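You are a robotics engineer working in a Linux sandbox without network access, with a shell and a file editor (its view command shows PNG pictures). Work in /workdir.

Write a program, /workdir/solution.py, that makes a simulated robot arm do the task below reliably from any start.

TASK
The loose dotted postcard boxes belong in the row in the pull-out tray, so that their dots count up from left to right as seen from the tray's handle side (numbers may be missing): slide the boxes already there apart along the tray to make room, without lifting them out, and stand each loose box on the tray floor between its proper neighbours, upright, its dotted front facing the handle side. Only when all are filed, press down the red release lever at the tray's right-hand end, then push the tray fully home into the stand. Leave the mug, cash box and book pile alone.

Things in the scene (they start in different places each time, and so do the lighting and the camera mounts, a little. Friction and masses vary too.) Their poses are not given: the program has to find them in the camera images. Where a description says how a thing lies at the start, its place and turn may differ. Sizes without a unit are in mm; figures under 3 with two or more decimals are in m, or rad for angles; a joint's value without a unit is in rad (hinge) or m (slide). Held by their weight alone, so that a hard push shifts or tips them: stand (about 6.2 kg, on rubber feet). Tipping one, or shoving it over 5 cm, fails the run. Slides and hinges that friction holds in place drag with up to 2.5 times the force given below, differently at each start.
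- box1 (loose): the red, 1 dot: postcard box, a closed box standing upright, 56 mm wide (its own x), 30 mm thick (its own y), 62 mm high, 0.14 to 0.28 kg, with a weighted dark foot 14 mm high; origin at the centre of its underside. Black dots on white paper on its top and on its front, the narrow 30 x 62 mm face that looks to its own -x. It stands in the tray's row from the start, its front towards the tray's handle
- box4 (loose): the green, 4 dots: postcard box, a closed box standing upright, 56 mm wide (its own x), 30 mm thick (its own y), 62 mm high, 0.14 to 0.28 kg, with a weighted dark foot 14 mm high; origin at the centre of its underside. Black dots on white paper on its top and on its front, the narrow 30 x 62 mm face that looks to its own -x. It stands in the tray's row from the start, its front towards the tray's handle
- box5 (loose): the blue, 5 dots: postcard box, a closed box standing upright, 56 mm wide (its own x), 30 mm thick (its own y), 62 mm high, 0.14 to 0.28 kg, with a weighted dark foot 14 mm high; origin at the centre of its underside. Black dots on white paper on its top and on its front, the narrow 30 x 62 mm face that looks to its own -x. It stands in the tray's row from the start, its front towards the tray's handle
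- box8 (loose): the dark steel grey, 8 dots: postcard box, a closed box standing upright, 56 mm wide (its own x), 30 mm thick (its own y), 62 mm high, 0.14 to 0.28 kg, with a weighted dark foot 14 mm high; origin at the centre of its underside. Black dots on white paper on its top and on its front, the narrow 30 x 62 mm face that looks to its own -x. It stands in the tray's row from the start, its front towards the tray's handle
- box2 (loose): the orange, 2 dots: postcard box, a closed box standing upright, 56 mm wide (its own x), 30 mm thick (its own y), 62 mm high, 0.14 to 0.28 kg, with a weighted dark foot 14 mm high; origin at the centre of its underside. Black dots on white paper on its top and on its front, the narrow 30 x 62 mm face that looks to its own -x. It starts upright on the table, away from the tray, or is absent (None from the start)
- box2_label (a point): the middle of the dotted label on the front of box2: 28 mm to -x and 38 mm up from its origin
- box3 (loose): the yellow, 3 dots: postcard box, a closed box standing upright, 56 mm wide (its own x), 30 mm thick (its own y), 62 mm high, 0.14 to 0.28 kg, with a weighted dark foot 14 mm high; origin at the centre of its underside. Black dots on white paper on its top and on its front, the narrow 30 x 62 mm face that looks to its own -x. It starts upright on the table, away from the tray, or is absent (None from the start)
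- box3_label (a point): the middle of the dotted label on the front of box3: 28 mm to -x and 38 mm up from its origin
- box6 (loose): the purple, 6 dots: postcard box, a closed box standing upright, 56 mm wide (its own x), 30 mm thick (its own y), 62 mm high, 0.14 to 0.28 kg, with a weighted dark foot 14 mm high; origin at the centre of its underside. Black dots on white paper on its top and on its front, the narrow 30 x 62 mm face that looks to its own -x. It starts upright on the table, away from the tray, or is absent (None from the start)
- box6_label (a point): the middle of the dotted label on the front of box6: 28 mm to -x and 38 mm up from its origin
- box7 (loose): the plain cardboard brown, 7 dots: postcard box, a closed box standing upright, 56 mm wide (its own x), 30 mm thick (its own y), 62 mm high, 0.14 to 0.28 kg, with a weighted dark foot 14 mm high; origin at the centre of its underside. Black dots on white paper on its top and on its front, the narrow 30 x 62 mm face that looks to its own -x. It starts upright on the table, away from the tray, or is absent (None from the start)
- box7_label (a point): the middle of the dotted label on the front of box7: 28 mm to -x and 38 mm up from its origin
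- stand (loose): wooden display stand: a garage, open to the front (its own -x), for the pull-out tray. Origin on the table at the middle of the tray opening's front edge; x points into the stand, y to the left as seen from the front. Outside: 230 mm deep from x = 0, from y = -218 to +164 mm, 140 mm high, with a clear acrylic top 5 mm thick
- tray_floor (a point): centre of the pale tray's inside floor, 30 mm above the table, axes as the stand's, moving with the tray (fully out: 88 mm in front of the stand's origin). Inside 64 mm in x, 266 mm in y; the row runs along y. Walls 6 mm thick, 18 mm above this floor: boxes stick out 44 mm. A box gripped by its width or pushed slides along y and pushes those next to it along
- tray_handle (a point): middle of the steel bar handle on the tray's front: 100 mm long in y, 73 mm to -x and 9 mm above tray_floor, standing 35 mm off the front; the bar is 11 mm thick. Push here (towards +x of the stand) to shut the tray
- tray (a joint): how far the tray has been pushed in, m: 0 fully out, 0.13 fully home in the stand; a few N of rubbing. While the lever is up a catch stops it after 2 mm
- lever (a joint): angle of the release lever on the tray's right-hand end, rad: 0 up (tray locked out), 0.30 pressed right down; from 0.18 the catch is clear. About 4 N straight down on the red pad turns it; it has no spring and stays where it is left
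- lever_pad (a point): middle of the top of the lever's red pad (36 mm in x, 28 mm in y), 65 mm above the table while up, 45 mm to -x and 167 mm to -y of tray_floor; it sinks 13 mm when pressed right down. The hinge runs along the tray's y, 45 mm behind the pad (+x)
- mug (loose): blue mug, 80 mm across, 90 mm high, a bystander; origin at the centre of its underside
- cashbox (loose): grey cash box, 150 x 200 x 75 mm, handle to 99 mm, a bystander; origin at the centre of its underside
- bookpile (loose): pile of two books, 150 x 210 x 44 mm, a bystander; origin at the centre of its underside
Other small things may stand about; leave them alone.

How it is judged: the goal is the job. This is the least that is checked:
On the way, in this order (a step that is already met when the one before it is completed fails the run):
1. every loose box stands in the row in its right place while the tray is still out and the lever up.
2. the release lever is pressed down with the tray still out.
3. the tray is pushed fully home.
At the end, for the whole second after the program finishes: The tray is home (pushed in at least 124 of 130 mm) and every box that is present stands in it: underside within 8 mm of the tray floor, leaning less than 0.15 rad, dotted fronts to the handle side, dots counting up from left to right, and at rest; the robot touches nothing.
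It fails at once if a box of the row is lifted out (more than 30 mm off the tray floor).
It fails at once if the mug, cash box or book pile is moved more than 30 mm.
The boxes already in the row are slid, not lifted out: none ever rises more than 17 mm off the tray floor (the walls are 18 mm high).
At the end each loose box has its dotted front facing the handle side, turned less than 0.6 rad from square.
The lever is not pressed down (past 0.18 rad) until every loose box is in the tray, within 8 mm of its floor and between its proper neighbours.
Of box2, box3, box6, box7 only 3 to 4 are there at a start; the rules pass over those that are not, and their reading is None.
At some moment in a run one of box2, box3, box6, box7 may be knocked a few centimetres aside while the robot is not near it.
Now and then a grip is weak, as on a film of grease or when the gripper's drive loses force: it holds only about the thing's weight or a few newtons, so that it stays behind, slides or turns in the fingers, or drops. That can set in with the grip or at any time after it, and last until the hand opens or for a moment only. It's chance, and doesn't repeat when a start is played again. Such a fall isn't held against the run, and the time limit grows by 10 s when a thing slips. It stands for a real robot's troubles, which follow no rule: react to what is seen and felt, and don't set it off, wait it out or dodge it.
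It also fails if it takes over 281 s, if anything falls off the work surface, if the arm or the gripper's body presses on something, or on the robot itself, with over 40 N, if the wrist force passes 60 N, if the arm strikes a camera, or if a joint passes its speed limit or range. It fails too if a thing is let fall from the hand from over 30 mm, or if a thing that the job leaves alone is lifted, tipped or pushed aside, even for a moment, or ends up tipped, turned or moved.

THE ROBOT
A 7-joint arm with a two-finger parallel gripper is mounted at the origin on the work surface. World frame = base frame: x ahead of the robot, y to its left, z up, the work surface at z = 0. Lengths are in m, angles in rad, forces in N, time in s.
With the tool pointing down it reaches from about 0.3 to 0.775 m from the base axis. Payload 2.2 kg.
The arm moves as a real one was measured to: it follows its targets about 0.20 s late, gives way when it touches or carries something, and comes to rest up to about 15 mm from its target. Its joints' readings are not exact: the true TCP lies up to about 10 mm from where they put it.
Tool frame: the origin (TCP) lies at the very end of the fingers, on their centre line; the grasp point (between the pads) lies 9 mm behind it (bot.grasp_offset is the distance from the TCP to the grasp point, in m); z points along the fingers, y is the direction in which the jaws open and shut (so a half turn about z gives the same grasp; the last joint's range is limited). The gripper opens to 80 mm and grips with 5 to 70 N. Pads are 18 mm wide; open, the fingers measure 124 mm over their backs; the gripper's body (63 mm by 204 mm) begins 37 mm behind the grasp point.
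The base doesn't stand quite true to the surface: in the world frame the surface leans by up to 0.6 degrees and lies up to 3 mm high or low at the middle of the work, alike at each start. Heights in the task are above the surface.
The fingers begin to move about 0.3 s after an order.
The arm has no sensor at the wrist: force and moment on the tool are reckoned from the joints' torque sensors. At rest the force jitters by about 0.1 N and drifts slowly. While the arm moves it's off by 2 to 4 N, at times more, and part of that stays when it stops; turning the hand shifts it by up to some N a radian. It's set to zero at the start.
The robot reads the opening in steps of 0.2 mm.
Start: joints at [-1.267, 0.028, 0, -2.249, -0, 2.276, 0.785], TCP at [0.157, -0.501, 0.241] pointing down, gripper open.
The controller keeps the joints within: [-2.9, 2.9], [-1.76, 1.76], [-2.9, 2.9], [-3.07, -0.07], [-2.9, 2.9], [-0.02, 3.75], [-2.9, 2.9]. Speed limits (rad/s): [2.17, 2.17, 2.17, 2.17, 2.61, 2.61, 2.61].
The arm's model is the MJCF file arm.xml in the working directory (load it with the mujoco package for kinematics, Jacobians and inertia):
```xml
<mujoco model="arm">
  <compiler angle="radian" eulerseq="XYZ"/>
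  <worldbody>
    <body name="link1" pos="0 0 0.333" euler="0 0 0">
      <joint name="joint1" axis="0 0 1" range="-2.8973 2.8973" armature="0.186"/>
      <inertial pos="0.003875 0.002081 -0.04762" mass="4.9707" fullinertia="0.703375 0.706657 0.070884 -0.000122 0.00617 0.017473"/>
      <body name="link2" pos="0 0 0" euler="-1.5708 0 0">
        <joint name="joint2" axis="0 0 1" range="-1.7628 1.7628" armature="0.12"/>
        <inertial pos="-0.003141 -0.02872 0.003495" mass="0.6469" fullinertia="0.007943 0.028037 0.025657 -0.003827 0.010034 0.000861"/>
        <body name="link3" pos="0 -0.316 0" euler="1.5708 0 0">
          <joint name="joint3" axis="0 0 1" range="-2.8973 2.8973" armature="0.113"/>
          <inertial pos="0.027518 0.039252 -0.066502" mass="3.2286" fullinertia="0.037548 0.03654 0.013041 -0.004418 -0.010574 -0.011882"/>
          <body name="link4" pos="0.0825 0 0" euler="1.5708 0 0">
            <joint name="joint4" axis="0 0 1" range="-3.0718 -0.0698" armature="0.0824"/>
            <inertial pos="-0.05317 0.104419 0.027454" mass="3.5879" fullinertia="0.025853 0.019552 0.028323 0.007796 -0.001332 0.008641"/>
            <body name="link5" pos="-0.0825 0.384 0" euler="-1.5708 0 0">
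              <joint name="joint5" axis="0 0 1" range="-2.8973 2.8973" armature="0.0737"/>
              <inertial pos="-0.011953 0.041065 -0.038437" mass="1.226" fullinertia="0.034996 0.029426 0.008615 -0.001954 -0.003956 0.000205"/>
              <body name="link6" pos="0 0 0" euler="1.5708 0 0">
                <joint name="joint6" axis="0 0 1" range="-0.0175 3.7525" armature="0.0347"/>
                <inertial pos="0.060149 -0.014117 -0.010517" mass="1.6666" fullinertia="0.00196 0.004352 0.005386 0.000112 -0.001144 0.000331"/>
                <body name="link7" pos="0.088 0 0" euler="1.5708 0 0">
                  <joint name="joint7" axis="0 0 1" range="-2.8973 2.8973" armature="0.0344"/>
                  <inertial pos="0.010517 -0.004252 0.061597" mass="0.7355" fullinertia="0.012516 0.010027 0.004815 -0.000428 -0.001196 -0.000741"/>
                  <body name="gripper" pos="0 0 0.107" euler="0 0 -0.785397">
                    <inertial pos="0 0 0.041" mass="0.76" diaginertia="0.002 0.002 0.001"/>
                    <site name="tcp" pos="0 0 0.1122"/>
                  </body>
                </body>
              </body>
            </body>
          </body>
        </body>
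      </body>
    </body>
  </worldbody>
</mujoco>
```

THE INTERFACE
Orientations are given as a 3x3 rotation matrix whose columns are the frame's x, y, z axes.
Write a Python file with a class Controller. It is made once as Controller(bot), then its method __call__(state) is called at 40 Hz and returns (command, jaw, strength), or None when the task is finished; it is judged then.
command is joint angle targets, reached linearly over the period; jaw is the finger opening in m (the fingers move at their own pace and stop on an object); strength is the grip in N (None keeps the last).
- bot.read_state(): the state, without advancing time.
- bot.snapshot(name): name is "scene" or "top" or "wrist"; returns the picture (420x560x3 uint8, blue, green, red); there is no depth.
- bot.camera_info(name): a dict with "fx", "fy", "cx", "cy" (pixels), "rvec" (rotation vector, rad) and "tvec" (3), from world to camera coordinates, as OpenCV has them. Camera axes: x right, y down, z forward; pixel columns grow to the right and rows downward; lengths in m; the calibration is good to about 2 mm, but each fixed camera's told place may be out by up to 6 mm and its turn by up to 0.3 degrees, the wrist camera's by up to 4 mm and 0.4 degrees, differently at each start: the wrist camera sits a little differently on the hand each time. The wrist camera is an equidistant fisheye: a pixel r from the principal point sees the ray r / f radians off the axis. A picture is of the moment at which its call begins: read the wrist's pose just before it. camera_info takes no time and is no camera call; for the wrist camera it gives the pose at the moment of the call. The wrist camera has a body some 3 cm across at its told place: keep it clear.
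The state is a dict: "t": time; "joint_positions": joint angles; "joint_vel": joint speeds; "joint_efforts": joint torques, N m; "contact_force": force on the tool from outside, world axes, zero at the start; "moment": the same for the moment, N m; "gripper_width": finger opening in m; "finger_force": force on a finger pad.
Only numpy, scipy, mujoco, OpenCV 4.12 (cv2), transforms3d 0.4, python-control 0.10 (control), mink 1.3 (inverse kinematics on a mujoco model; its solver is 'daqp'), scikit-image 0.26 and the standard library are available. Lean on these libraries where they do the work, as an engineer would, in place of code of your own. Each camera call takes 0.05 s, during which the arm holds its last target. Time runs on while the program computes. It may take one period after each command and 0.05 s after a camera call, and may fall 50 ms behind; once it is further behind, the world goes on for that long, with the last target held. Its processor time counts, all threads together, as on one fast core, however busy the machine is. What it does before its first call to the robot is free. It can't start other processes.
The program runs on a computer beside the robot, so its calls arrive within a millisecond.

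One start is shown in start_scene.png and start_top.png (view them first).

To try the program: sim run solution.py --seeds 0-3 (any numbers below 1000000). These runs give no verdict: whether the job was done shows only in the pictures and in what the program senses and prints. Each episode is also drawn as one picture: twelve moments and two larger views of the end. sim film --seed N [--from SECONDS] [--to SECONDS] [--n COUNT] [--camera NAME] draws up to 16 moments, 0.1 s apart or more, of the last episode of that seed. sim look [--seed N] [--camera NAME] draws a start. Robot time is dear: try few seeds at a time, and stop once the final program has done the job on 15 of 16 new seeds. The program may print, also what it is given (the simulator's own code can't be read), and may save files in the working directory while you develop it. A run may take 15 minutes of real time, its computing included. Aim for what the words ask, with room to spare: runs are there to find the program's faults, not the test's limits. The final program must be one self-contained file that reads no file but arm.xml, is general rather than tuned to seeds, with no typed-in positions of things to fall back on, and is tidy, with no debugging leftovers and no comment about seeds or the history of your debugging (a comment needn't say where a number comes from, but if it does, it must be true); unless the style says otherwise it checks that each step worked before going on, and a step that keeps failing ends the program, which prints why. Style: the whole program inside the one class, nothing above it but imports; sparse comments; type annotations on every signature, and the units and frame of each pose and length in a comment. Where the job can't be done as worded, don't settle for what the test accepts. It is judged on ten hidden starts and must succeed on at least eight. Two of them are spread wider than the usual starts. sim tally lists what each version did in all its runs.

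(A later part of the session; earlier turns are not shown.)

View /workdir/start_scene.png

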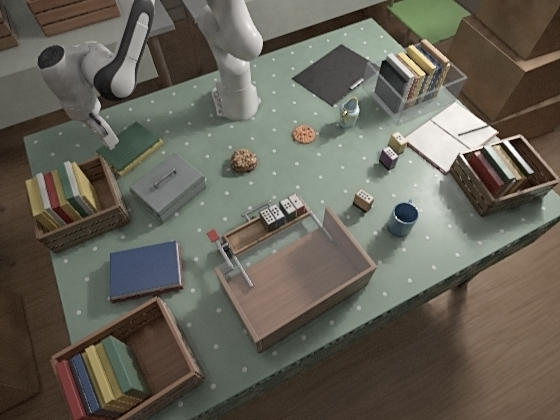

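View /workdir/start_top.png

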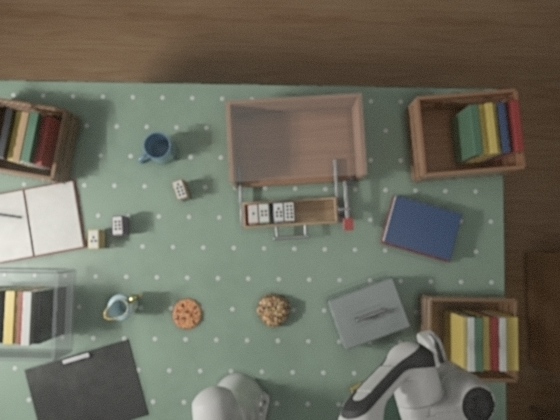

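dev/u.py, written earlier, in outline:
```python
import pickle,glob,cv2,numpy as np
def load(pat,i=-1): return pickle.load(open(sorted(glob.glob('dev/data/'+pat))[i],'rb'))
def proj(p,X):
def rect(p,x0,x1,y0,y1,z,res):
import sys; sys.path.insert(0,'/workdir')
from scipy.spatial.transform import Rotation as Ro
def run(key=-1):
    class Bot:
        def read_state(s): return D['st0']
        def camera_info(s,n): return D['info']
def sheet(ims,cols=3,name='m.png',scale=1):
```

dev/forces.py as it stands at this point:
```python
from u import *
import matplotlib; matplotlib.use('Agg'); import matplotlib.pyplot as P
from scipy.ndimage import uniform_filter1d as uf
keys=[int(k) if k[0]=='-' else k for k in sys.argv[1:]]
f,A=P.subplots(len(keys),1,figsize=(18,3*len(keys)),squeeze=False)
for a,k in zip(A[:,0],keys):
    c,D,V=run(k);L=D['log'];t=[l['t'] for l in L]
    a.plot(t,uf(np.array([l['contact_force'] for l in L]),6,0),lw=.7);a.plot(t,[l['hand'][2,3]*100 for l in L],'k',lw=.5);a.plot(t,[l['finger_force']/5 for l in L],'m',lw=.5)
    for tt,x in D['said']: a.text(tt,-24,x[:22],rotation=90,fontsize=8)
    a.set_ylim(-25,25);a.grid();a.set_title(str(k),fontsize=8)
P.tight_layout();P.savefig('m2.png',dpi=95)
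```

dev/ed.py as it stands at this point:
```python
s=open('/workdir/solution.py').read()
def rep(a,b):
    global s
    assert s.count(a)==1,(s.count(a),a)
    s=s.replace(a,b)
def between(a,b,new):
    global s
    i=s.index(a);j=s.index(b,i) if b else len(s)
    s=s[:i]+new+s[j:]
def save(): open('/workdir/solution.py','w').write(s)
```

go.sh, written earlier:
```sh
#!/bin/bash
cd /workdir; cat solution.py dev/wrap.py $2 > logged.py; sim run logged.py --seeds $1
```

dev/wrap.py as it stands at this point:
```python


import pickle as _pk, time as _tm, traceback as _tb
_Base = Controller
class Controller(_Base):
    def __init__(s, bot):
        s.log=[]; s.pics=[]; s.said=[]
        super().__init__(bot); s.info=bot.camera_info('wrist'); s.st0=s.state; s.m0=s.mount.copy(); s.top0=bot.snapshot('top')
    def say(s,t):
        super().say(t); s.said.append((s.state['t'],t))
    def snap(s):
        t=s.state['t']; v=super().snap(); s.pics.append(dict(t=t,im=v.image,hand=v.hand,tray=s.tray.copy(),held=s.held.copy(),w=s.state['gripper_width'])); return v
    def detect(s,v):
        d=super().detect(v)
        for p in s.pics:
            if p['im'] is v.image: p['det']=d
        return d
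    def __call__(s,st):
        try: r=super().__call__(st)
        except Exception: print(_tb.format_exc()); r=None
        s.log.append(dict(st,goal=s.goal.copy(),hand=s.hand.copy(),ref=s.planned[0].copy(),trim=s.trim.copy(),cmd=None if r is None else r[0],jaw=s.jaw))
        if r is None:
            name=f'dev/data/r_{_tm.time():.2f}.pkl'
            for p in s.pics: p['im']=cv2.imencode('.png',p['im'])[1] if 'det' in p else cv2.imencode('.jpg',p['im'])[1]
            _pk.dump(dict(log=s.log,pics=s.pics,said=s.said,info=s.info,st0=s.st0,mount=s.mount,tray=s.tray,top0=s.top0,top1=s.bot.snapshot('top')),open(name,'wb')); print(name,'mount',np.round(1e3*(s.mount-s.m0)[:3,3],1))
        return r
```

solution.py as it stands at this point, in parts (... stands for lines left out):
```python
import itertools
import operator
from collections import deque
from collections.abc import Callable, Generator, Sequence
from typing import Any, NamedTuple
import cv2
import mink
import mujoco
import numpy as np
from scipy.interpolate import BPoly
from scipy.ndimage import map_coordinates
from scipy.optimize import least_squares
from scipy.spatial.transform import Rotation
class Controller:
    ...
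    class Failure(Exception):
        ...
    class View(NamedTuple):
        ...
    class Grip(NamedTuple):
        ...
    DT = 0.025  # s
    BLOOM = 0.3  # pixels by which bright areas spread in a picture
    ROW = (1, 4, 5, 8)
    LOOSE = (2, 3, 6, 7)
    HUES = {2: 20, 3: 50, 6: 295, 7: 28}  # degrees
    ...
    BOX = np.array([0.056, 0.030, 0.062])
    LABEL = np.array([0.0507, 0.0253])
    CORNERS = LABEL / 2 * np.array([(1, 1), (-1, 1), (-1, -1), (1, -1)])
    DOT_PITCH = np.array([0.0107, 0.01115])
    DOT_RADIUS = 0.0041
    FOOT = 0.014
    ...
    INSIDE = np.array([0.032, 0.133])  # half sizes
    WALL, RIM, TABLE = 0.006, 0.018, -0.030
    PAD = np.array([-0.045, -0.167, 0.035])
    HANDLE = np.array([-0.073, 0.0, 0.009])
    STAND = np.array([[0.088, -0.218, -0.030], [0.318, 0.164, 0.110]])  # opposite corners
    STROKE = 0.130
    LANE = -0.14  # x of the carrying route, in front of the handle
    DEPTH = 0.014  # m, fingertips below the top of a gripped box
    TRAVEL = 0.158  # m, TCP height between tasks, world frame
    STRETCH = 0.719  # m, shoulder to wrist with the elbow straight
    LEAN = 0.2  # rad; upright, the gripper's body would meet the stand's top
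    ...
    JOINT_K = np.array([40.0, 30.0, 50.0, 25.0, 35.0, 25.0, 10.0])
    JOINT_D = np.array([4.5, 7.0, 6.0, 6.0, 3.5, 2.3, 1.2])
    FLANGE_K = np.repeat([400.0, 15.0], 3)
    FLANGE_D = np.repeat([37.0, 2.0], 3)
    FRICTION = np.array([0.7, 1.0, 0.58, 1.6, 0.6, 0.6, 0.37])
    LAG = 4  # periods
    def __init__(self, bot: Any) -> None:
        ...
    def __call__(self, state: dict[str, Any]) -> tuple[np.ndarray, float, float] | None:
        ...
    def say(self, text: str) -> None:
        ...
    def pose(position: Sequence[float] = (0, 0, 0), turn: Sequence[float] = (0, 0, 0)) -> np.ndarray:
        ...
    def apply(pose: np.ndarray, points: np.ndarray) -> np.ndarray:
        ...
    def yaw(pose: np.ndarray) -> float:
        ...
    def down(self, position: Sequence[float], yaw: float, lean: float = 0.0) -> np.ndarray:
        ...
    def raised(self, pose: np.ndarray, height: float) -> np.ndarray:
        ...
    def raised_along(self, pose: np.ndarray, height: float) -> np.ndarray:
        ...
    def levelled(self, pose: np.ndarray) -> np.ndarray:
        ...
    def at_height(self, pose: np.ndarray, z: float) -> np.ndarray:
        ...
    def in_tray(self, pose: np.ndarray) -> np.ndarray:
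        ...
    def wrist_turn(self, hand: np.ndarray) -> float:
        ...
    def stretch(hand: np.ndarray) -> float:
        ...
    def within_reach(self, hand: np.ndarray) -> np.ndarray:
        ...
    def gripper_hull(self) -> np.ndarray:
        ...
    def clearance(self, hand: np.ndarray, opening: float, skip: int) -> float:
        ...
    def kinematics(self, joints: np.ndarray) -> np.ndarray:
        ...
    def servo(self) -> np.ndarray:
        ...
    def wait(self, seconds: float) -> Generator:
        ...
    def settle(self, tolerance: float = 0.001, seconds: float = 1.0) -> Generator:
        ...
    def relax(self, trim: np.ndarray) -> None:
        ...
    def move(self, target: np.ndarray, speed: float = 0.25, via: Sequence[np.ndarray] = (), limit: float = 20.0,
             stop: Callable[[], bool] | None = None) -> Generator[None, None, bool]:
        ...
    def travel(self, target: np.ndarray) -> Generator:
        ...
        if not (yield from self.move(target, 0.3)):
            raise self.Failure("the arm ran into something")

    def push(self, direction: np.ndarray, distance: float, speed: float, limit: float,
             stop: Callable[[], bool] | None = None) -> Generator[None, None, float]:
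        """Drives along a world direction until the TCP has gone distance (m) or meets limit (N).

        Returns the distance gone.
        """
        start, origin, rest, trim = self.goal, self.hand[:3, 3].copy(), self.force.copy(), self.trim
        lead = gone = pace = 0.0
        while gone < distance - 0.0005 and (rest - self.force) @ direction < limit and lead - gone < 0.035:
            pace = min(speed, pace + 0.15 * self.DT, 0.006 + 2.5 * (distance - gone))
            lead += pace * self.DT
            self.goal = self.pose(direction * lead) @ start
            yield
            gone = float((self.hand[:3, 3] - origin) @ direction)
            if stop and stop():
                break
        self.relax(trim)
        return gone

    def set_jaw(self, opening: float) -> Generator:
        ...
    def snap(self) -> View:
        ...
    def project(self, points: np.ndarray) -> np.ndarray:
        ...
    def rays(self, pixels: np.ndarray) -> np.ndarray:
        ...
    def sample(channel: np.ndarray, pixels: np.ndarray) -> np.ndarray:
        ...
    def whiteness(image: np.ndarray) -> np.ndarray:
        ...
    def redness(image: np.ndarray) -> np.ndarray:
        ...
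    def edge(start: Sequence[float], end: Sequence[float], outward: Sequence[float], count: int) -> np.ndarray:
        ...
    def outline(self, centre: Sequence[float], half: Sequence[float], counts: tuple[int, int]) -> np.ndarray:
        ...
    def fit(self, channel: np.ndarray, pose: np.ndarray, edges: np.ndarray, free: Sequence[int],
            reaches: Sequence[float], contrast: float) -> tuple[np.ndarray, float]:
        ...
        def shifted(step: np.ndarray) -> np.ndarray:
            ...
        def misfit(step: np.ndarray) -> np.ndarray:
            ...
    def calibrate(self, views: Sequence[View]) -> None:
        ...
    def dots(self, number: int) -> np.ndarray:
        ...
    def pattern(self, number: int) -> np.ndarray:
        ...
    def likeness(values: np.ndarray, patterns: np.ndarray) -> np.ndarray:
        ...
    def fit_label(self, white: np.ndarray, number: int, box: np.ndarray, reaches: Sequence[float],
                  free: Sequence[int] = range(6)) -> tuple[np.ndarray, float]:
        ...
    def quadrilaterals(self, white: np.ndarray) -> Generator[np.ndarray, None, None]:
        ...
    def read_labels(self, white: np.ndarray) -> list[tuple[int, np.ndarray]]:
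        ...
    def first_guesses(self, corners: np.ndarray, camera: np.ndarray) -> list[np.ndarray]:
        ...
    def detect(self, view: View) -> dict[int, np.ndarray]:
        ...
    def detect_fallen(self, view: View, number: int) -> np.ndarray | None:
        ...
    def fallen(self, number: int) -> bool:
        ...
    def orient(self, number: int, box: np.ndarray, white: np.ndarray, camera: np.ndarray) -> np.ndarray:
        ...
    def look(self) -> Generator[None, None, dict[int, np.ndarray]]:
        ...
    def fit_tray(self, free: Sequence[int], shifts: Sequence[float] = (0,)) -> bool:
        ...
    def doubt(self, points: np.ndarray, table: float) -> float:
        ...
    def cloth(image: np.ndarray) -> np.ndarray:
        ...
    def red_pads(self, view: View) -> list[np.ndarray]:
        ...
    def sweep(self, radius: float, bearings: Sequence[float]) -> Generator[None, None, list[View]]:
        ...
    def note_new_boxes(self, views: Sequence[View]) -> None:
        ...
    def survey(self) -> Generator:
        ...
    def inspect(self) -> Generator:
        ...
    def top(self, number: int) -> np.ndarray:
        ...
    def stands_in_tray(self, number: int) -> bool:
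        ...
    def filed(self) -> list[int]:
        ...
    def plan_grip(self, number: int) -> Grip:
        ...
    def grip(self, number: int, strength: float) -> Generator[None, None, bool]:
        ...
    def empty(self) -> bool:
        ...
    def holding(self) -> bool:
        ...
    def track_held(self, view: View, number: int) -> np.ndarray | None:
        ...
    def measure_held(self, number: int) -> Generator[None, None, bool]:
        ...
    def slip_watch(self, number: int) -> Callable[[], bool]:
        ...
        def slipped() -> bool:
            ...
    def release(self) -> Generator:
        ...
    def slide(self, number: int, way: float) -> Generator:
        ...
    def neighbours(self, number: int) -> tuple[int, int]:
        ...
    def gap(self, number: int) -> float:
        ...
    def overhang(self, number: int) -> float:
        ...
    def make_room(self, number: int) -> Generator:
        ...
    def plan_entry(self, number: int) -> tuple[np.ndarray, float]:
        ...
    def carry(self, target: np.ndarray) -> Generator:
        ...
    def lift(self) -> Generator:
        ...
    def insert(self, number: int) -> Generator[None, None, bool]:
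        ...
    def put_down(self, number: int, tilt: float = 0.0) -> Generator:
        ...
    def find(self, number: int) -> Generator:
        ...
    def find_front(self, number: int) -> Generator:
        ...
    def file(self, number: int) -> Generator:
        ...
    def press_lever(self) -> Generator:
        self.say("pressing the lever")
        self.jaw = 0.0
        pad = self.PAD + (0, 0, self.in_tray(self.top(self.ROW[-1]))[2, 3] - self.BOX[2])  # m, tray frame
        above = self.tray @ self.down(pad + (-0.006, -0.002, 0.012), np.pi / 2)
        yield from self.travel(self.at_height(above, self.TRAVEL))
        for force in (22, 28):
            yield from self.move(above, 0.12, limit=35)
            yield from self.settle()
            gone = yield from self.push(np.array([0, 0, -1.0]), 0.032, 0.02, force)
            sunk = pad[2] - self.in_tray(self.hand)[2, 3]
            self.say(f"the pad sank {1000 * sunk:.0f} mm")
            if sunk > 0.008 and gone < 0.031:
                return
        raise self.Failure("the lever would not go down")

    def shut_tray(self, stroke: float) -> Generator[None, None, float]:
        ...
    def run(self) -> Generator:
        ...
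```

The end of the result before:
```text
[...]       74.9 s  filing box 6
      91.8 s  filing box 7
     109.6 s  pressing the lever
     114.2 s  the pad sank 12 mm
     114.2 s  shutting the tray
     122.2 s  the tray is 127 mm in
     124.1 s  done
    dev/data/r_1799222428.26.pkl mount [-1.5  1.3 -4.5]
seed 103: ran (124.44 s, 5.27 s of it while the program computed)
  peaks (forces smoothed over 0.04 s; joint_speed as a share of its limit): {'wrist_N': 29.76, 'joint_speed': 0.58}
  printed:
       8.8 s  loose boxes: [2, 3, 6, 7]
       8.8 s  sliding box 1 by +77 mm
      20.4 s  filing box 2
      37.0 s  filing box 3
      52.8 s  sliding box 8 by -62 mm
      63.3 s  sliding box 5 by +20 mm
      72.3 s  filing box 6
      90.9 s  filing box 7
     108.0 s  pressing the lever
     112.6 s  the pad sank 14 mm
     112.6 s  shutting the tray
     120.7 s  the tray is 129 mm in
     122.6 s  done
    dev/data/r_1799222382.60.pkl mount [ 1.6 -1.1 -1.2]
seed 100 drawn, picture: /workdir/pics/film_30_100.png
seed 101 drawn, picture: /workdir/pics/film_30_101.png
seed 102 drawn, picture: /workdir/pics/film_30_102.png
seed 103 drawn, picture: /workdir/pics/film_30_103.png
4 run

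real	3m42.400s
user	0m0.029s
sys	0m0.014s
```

```bash
cd /workdir; cat > dev/check.py <<'E'
from u import *
out=[]
for k in sys.argv[1:]:
    c,D,V=run(k);a,b=D['top0'],D['top1']
    d=cv2.absdiff(cv2.GaussianBlur(a,(0,0),.8),cv2.GaussianBlur(b,(0,0),.8))
    row=[cv2.resize(x[60:370,40:500],None,fx=1.25,fy=1.25) for x in (a,b,cv2.multiply(d,(4,4,4,0)))];cv2.putText(row[0],k,(5,20),0,.7,(0,255,255),2);out+=row
    L=D['log'];t0=[t for t,x in D['said'] if x.startswith('shutting')]
    msg=''
    if t0:
        M=[l for l in L if l['t']>t0[0]+1.5];x=np.array([c.in_tray(l['hand'])[0,3] for l in M]);f=np.array([l['finger_force'] for l in M]);i=np.argmax(f>0.3)
        msg=f'stroke from contact {1e3*(x.max()-x[i-1]):.1f}'
    z=[(c.in_tray(b)[2,3],np.arccos(min(1,b[2,2]))) for p in D['pics'] if p['t']>9 and p['w']<.065 for n,b in p.get('det',{}).items() if n in (1,4,5,8)]
    print(k,msg,'row max z, tilt',np.max(z,0))
sheet(out,3)
E
python dev/check.py 425.77 390.14 428.26 382.60; python dev/forces.py 425.77 390.14 428.26 382.60
```

View /workdir/m.png

View /workdir/m2.png

```text
425.77 stroke from contact 126.7 row max z, tilt [0.0022 0.0266]
390.14 stroke from contact 127.7 row max z, tilt [0.0017 0.0419]
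428.26 stroke from contact 122.7 row max z, tilt [0.0029 0.0562]
382.60 stroke from contact 125.2 row max z, tilt [0.0022 0.0442]
```

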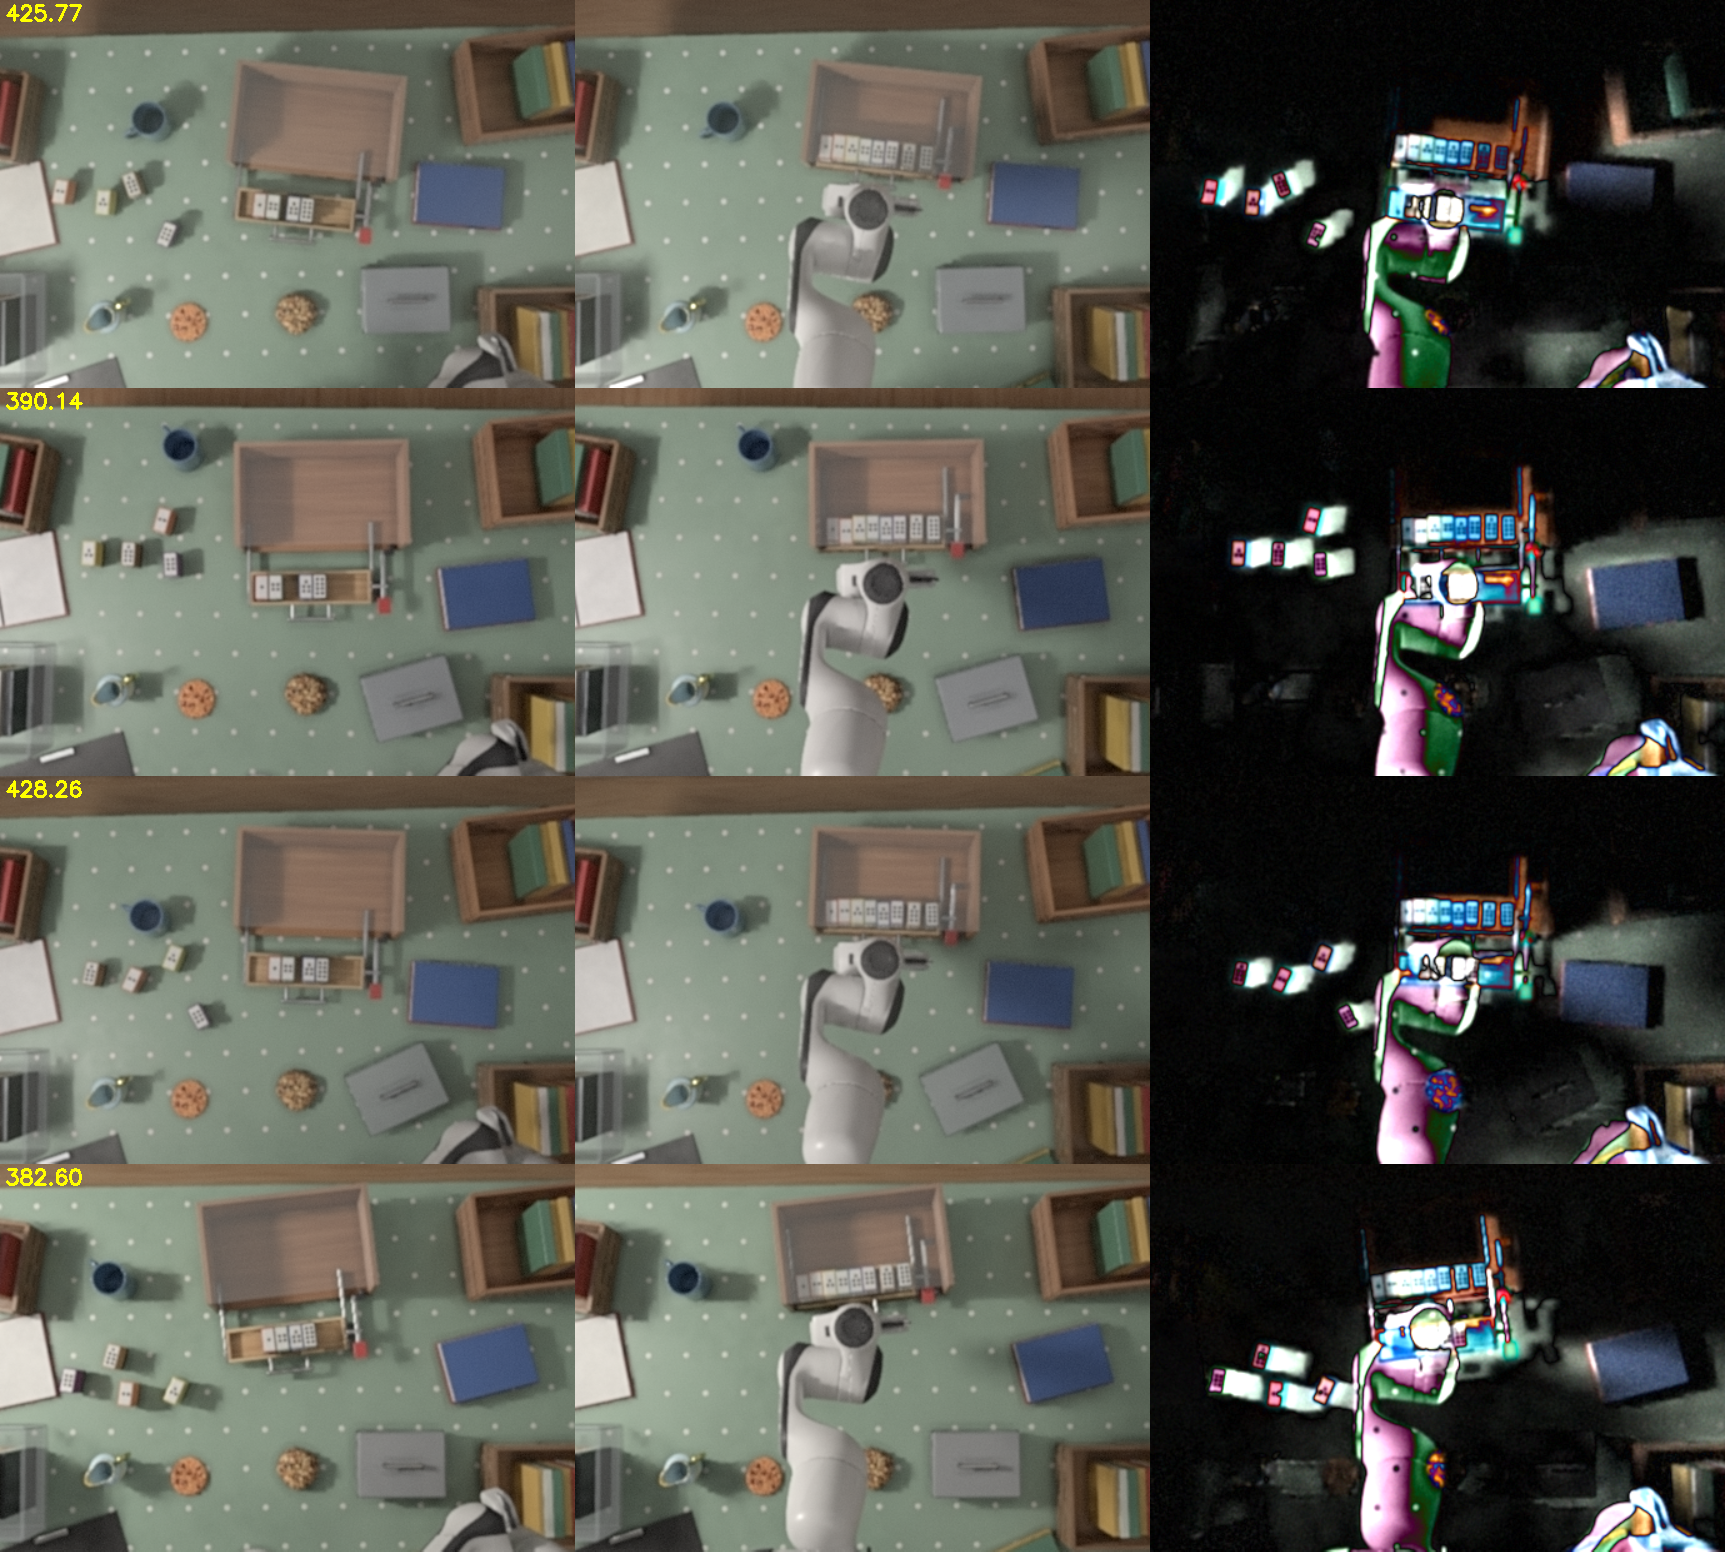

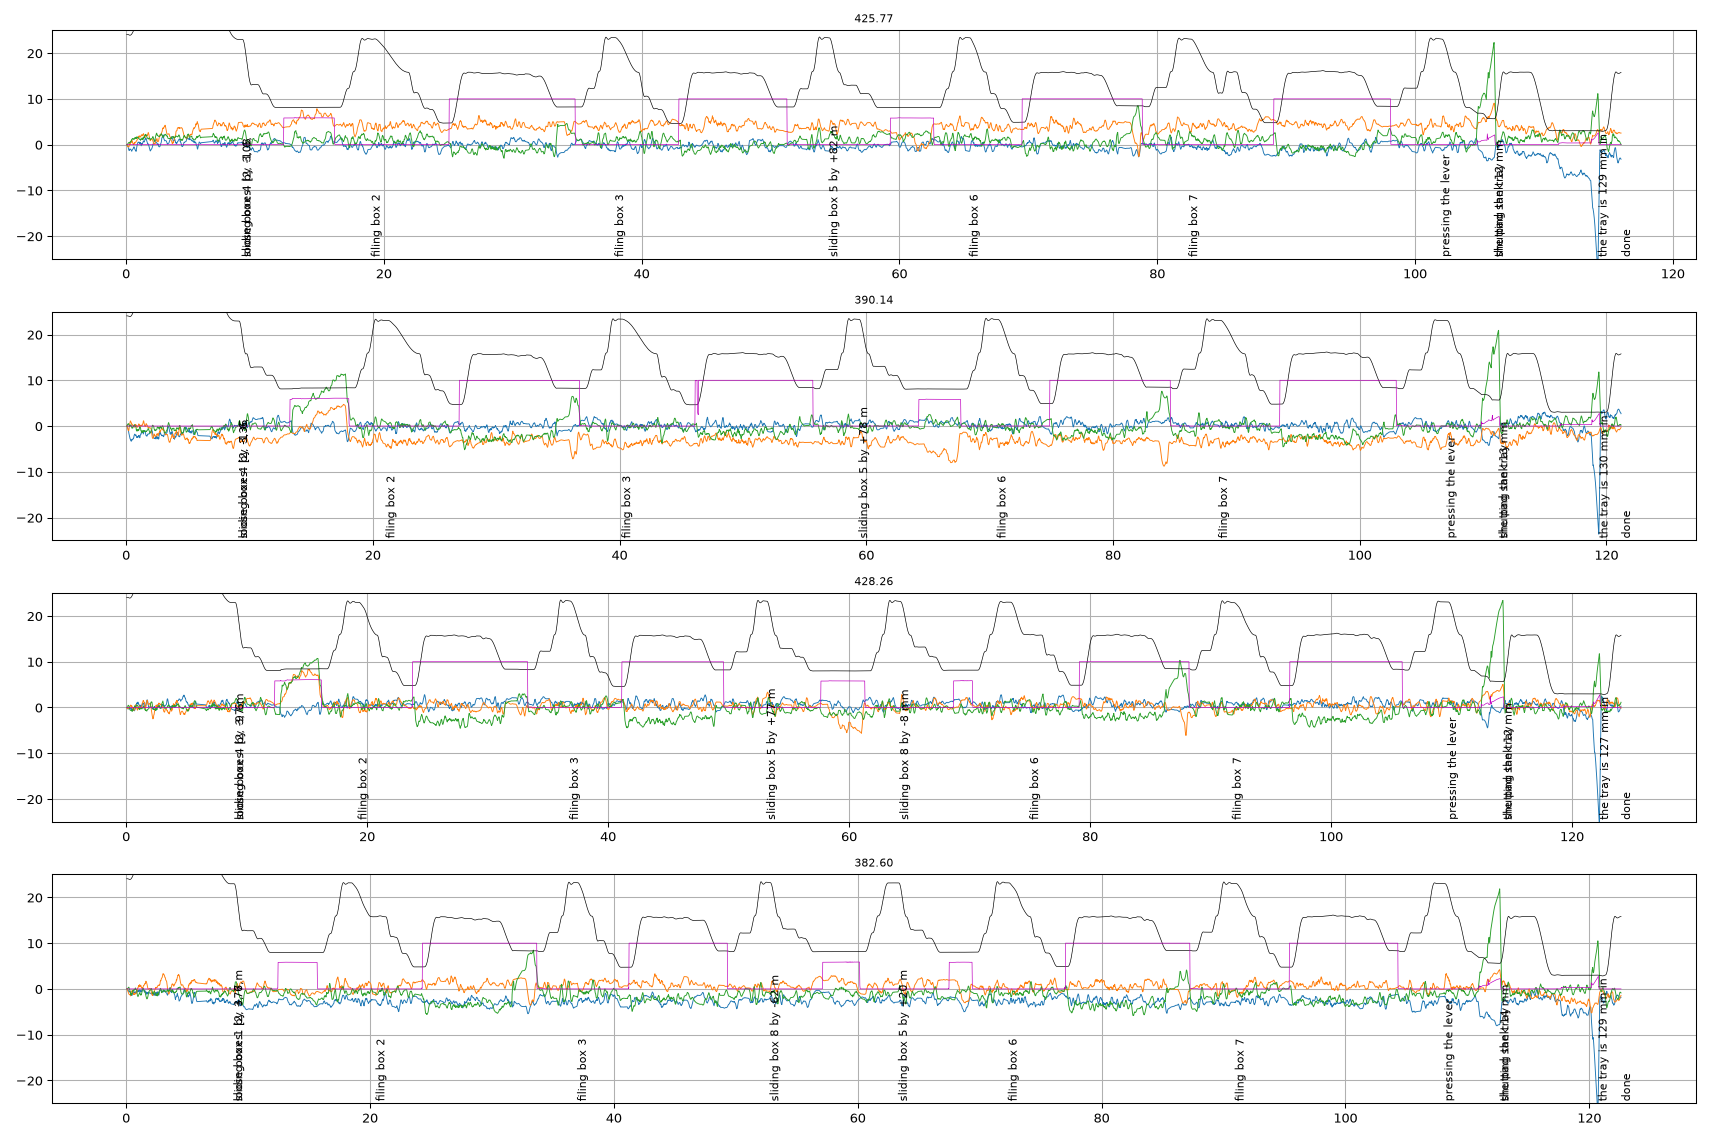

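```bash
cd /workdir; cat > dev/p.py <<'E'
from ed import *
rep("        Returns the distance gone.\n","        The hand rides up if what it pushes along is pressed on to the floor. Returns the distance gone.\n")
rep("        lead = gone = pace = 0.0\n","        lead = gone = pace = rise = 0.0\n")
rep("            self.goal = self.pose(direction * lead) @ start\n","""            if abs(direction[2]) < 0.5:
                rise += 0.001 * self.DT * max(0.0, self.force[2] - rest[2] - 2)
            self.goal = self.pose(direction * lead + (0, 0, rise)) @ start
""")
rep("pad + (-0.006, -0.002, 0.012)","pad + (-0.002, -0.002, 0.012)")
rep("        for force in (22, 28):\n","""        # Pressed straight down, the tilting pad would nudge the tray inwards.
        slant = self.tray[:3, :3] @ (-np.sin(0.25), 0, -np.cos(0.25))
        for force in (22, 28):
""")
rep("self.push(np.array([0, 0, -1.0]), 0.032, 0.02, force)","self.push(slant, 0.033, 0.02, force)")
rep("gone < 0.031","gone < 0.032")
save()
E
python dev/p.py; sed -i "s/top0=s.top0,/top0=s.top0,topinfo=s.bot.camera_info('top'),/" dev/wrap.py
python - <<'E'
s=open('/workdir/dev/check.py').read()
s=s.replace("    print(k,msg","""    if 'topinfo' in D:
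        def pad(im,x,z):
            X=np.stack(np.broadcast_arrays(x+np.arange(-.04,.04,.0005)[:,None],-.167+np.arange(-.03,.03,.0005)[None],z),-1)
            uv=proj(dict(ci=D['topinfo'],name='top'),c.apply(c.tray,X)).astype('f4');r=cv2.remap(im,uv[...,0],uv[...,1],1).astype(float)
            r=(r[...,2]-r[...,1]);w=np.clip(r-.6*r.max(),0,.2*r.max());return (w*X[...,0]).sum()/w.sum()
        msg+=f' | pad moved {1e3*(pad(b,.085,.022)-pad(a,-.045,.035)):.1f}'
    print(k,msg""")
open('/workdir/dev/check.py','w').write(s)
E
time ./go.sh 200-203
```

```text
seed 200: ran (119.9 s, 4.08 s of it while the program computed)
  peaks (forces smoothed over 0.04 s; joint_speed as a share of its limit): {'wrist_N': 30.12, 'joint_speed': 0.59}
  printed:
      13.2 s  loose boxes: [3, 6, 7]
      13.2 s  sliding box 4 by -105 mm
      24.2 s  filing box 3
      41.4 s  sliding box 5 by +113 mm
      53.2 s  filing box 6
      59.2 s  box 6 slipped or stuck
      61.3 s  filing box 6
      77.7 s  filing box 7
      95.7 s  pressing the lever
     100.0 s  the pad sank 10 mm
     100.0 s  shutting the tray
     107.9 s  the tray is 123 mm in
     109.2 s  shutting the tray
     112.3 s  the tray is 123 mm in
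     113.7 s  shutting the tray
     116.8 s  the tray is 123 mm in
     118.1 s  giving up: the tray would not go home
    dev/data/r_1799222726.37.pkl mount [-1.   1.3 -2.6]
seed 201: ran (112.74 s, 4.24 s of it while the program computed)
  peaks (forces smoothed over 0.04 s; joint_speed as a share of its limit): {'wrist_N': 28.93, 'joint_speed': 0.5}
  printed:
      13.3 s  loose boxes: [2, 6, 7]
      13.3 s  sliding box 4 by -102 mm
      24.3 s  filing box 2
      29.8 s  box 2 slipped or stuck
      31.8 s  filing box 2
      46.8 s  sliding box 5 by +114 mm
      58.4 s  filing box 6
      78.9 s  filing box 7
      96.7 s  pressing the lever
     101.1 s  the pad sank 14 mm
     101.1 s  shutting the tray
     109.2 s  the tray is 129 mm in
     111.0 s  done
    dev/data/r_1799222661.25.pkl mount [ 0.6  1.7 -3. ]
seed 202: ran (129.32 s, 4.72 s of it while the program computed)
  peaks (forces smoothed over 0.04 s; joint_speed as a share of its limit): {'wrist_N': 27.3, 'joint_speed': 0.54}
  printed:
       9.2 s  loose boxes: [2, 3, 6, 7]
       9.2 s  sliding box 4 by -95 mm
      19.8 s  filing box 2
      37.5 s  filing box 3
      55.9 s  sliding box 5 by +84 mm
      69.0 s  filing box 6
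      74.5 s  box 6 slipped or stuck
      76.4 s  filing box 6
      93.6 s  filing box 7
     112.8 s  pressing the lever
     117.7 s  the pad sank 13 mm
     117.7 s  shutting the tray
     125.6 s  the tray is 129 mm in
     127.6 s  done
    dev/data/r_1799222690.50.pkl mount [ 2.9  2.5 -2.2]
seed 203: ran (105.02 s, 4.04 s of it while the program computed)
  peaks (forces smoothed over 0.04 s; joint_speed as a share of its limit): {'wrist_N': 28.46, 'joint_speed': 0.53}
  printed:
      13.1 s  loose boxes: [2, 3, 6]
      13.1 s  sliding box 4 by -132 mm
      26.3 s  filing box 2
      43.1 s  filing box 3
      60.0 s  sliding box 5 by +83 mm
      70.7 s  filing box 6
      88.7 s  pressing the lever
      93.3 s  the pad sank 12 mm
      93.3 s  shutting the tray
     101.4 s  the tray is 129 mm in
     103.3 s  done
    dev/data/r_1799222679.38.pkl mount [ 1.3  0.  -4.7]
seed 200 drawn, picture: /workdir/pics/film_34_200.png
seed 201 drawn, picture: /workdir/pics/film_34_201.png
seed 202 drawn, picture: /workdir/pics/film_34_202.png
seed 203 drawn, picture: /workdir/pics/film_34_203.png
4 run

real	4m10.801s
user	0m0.036s
sys	0m0.012s
```

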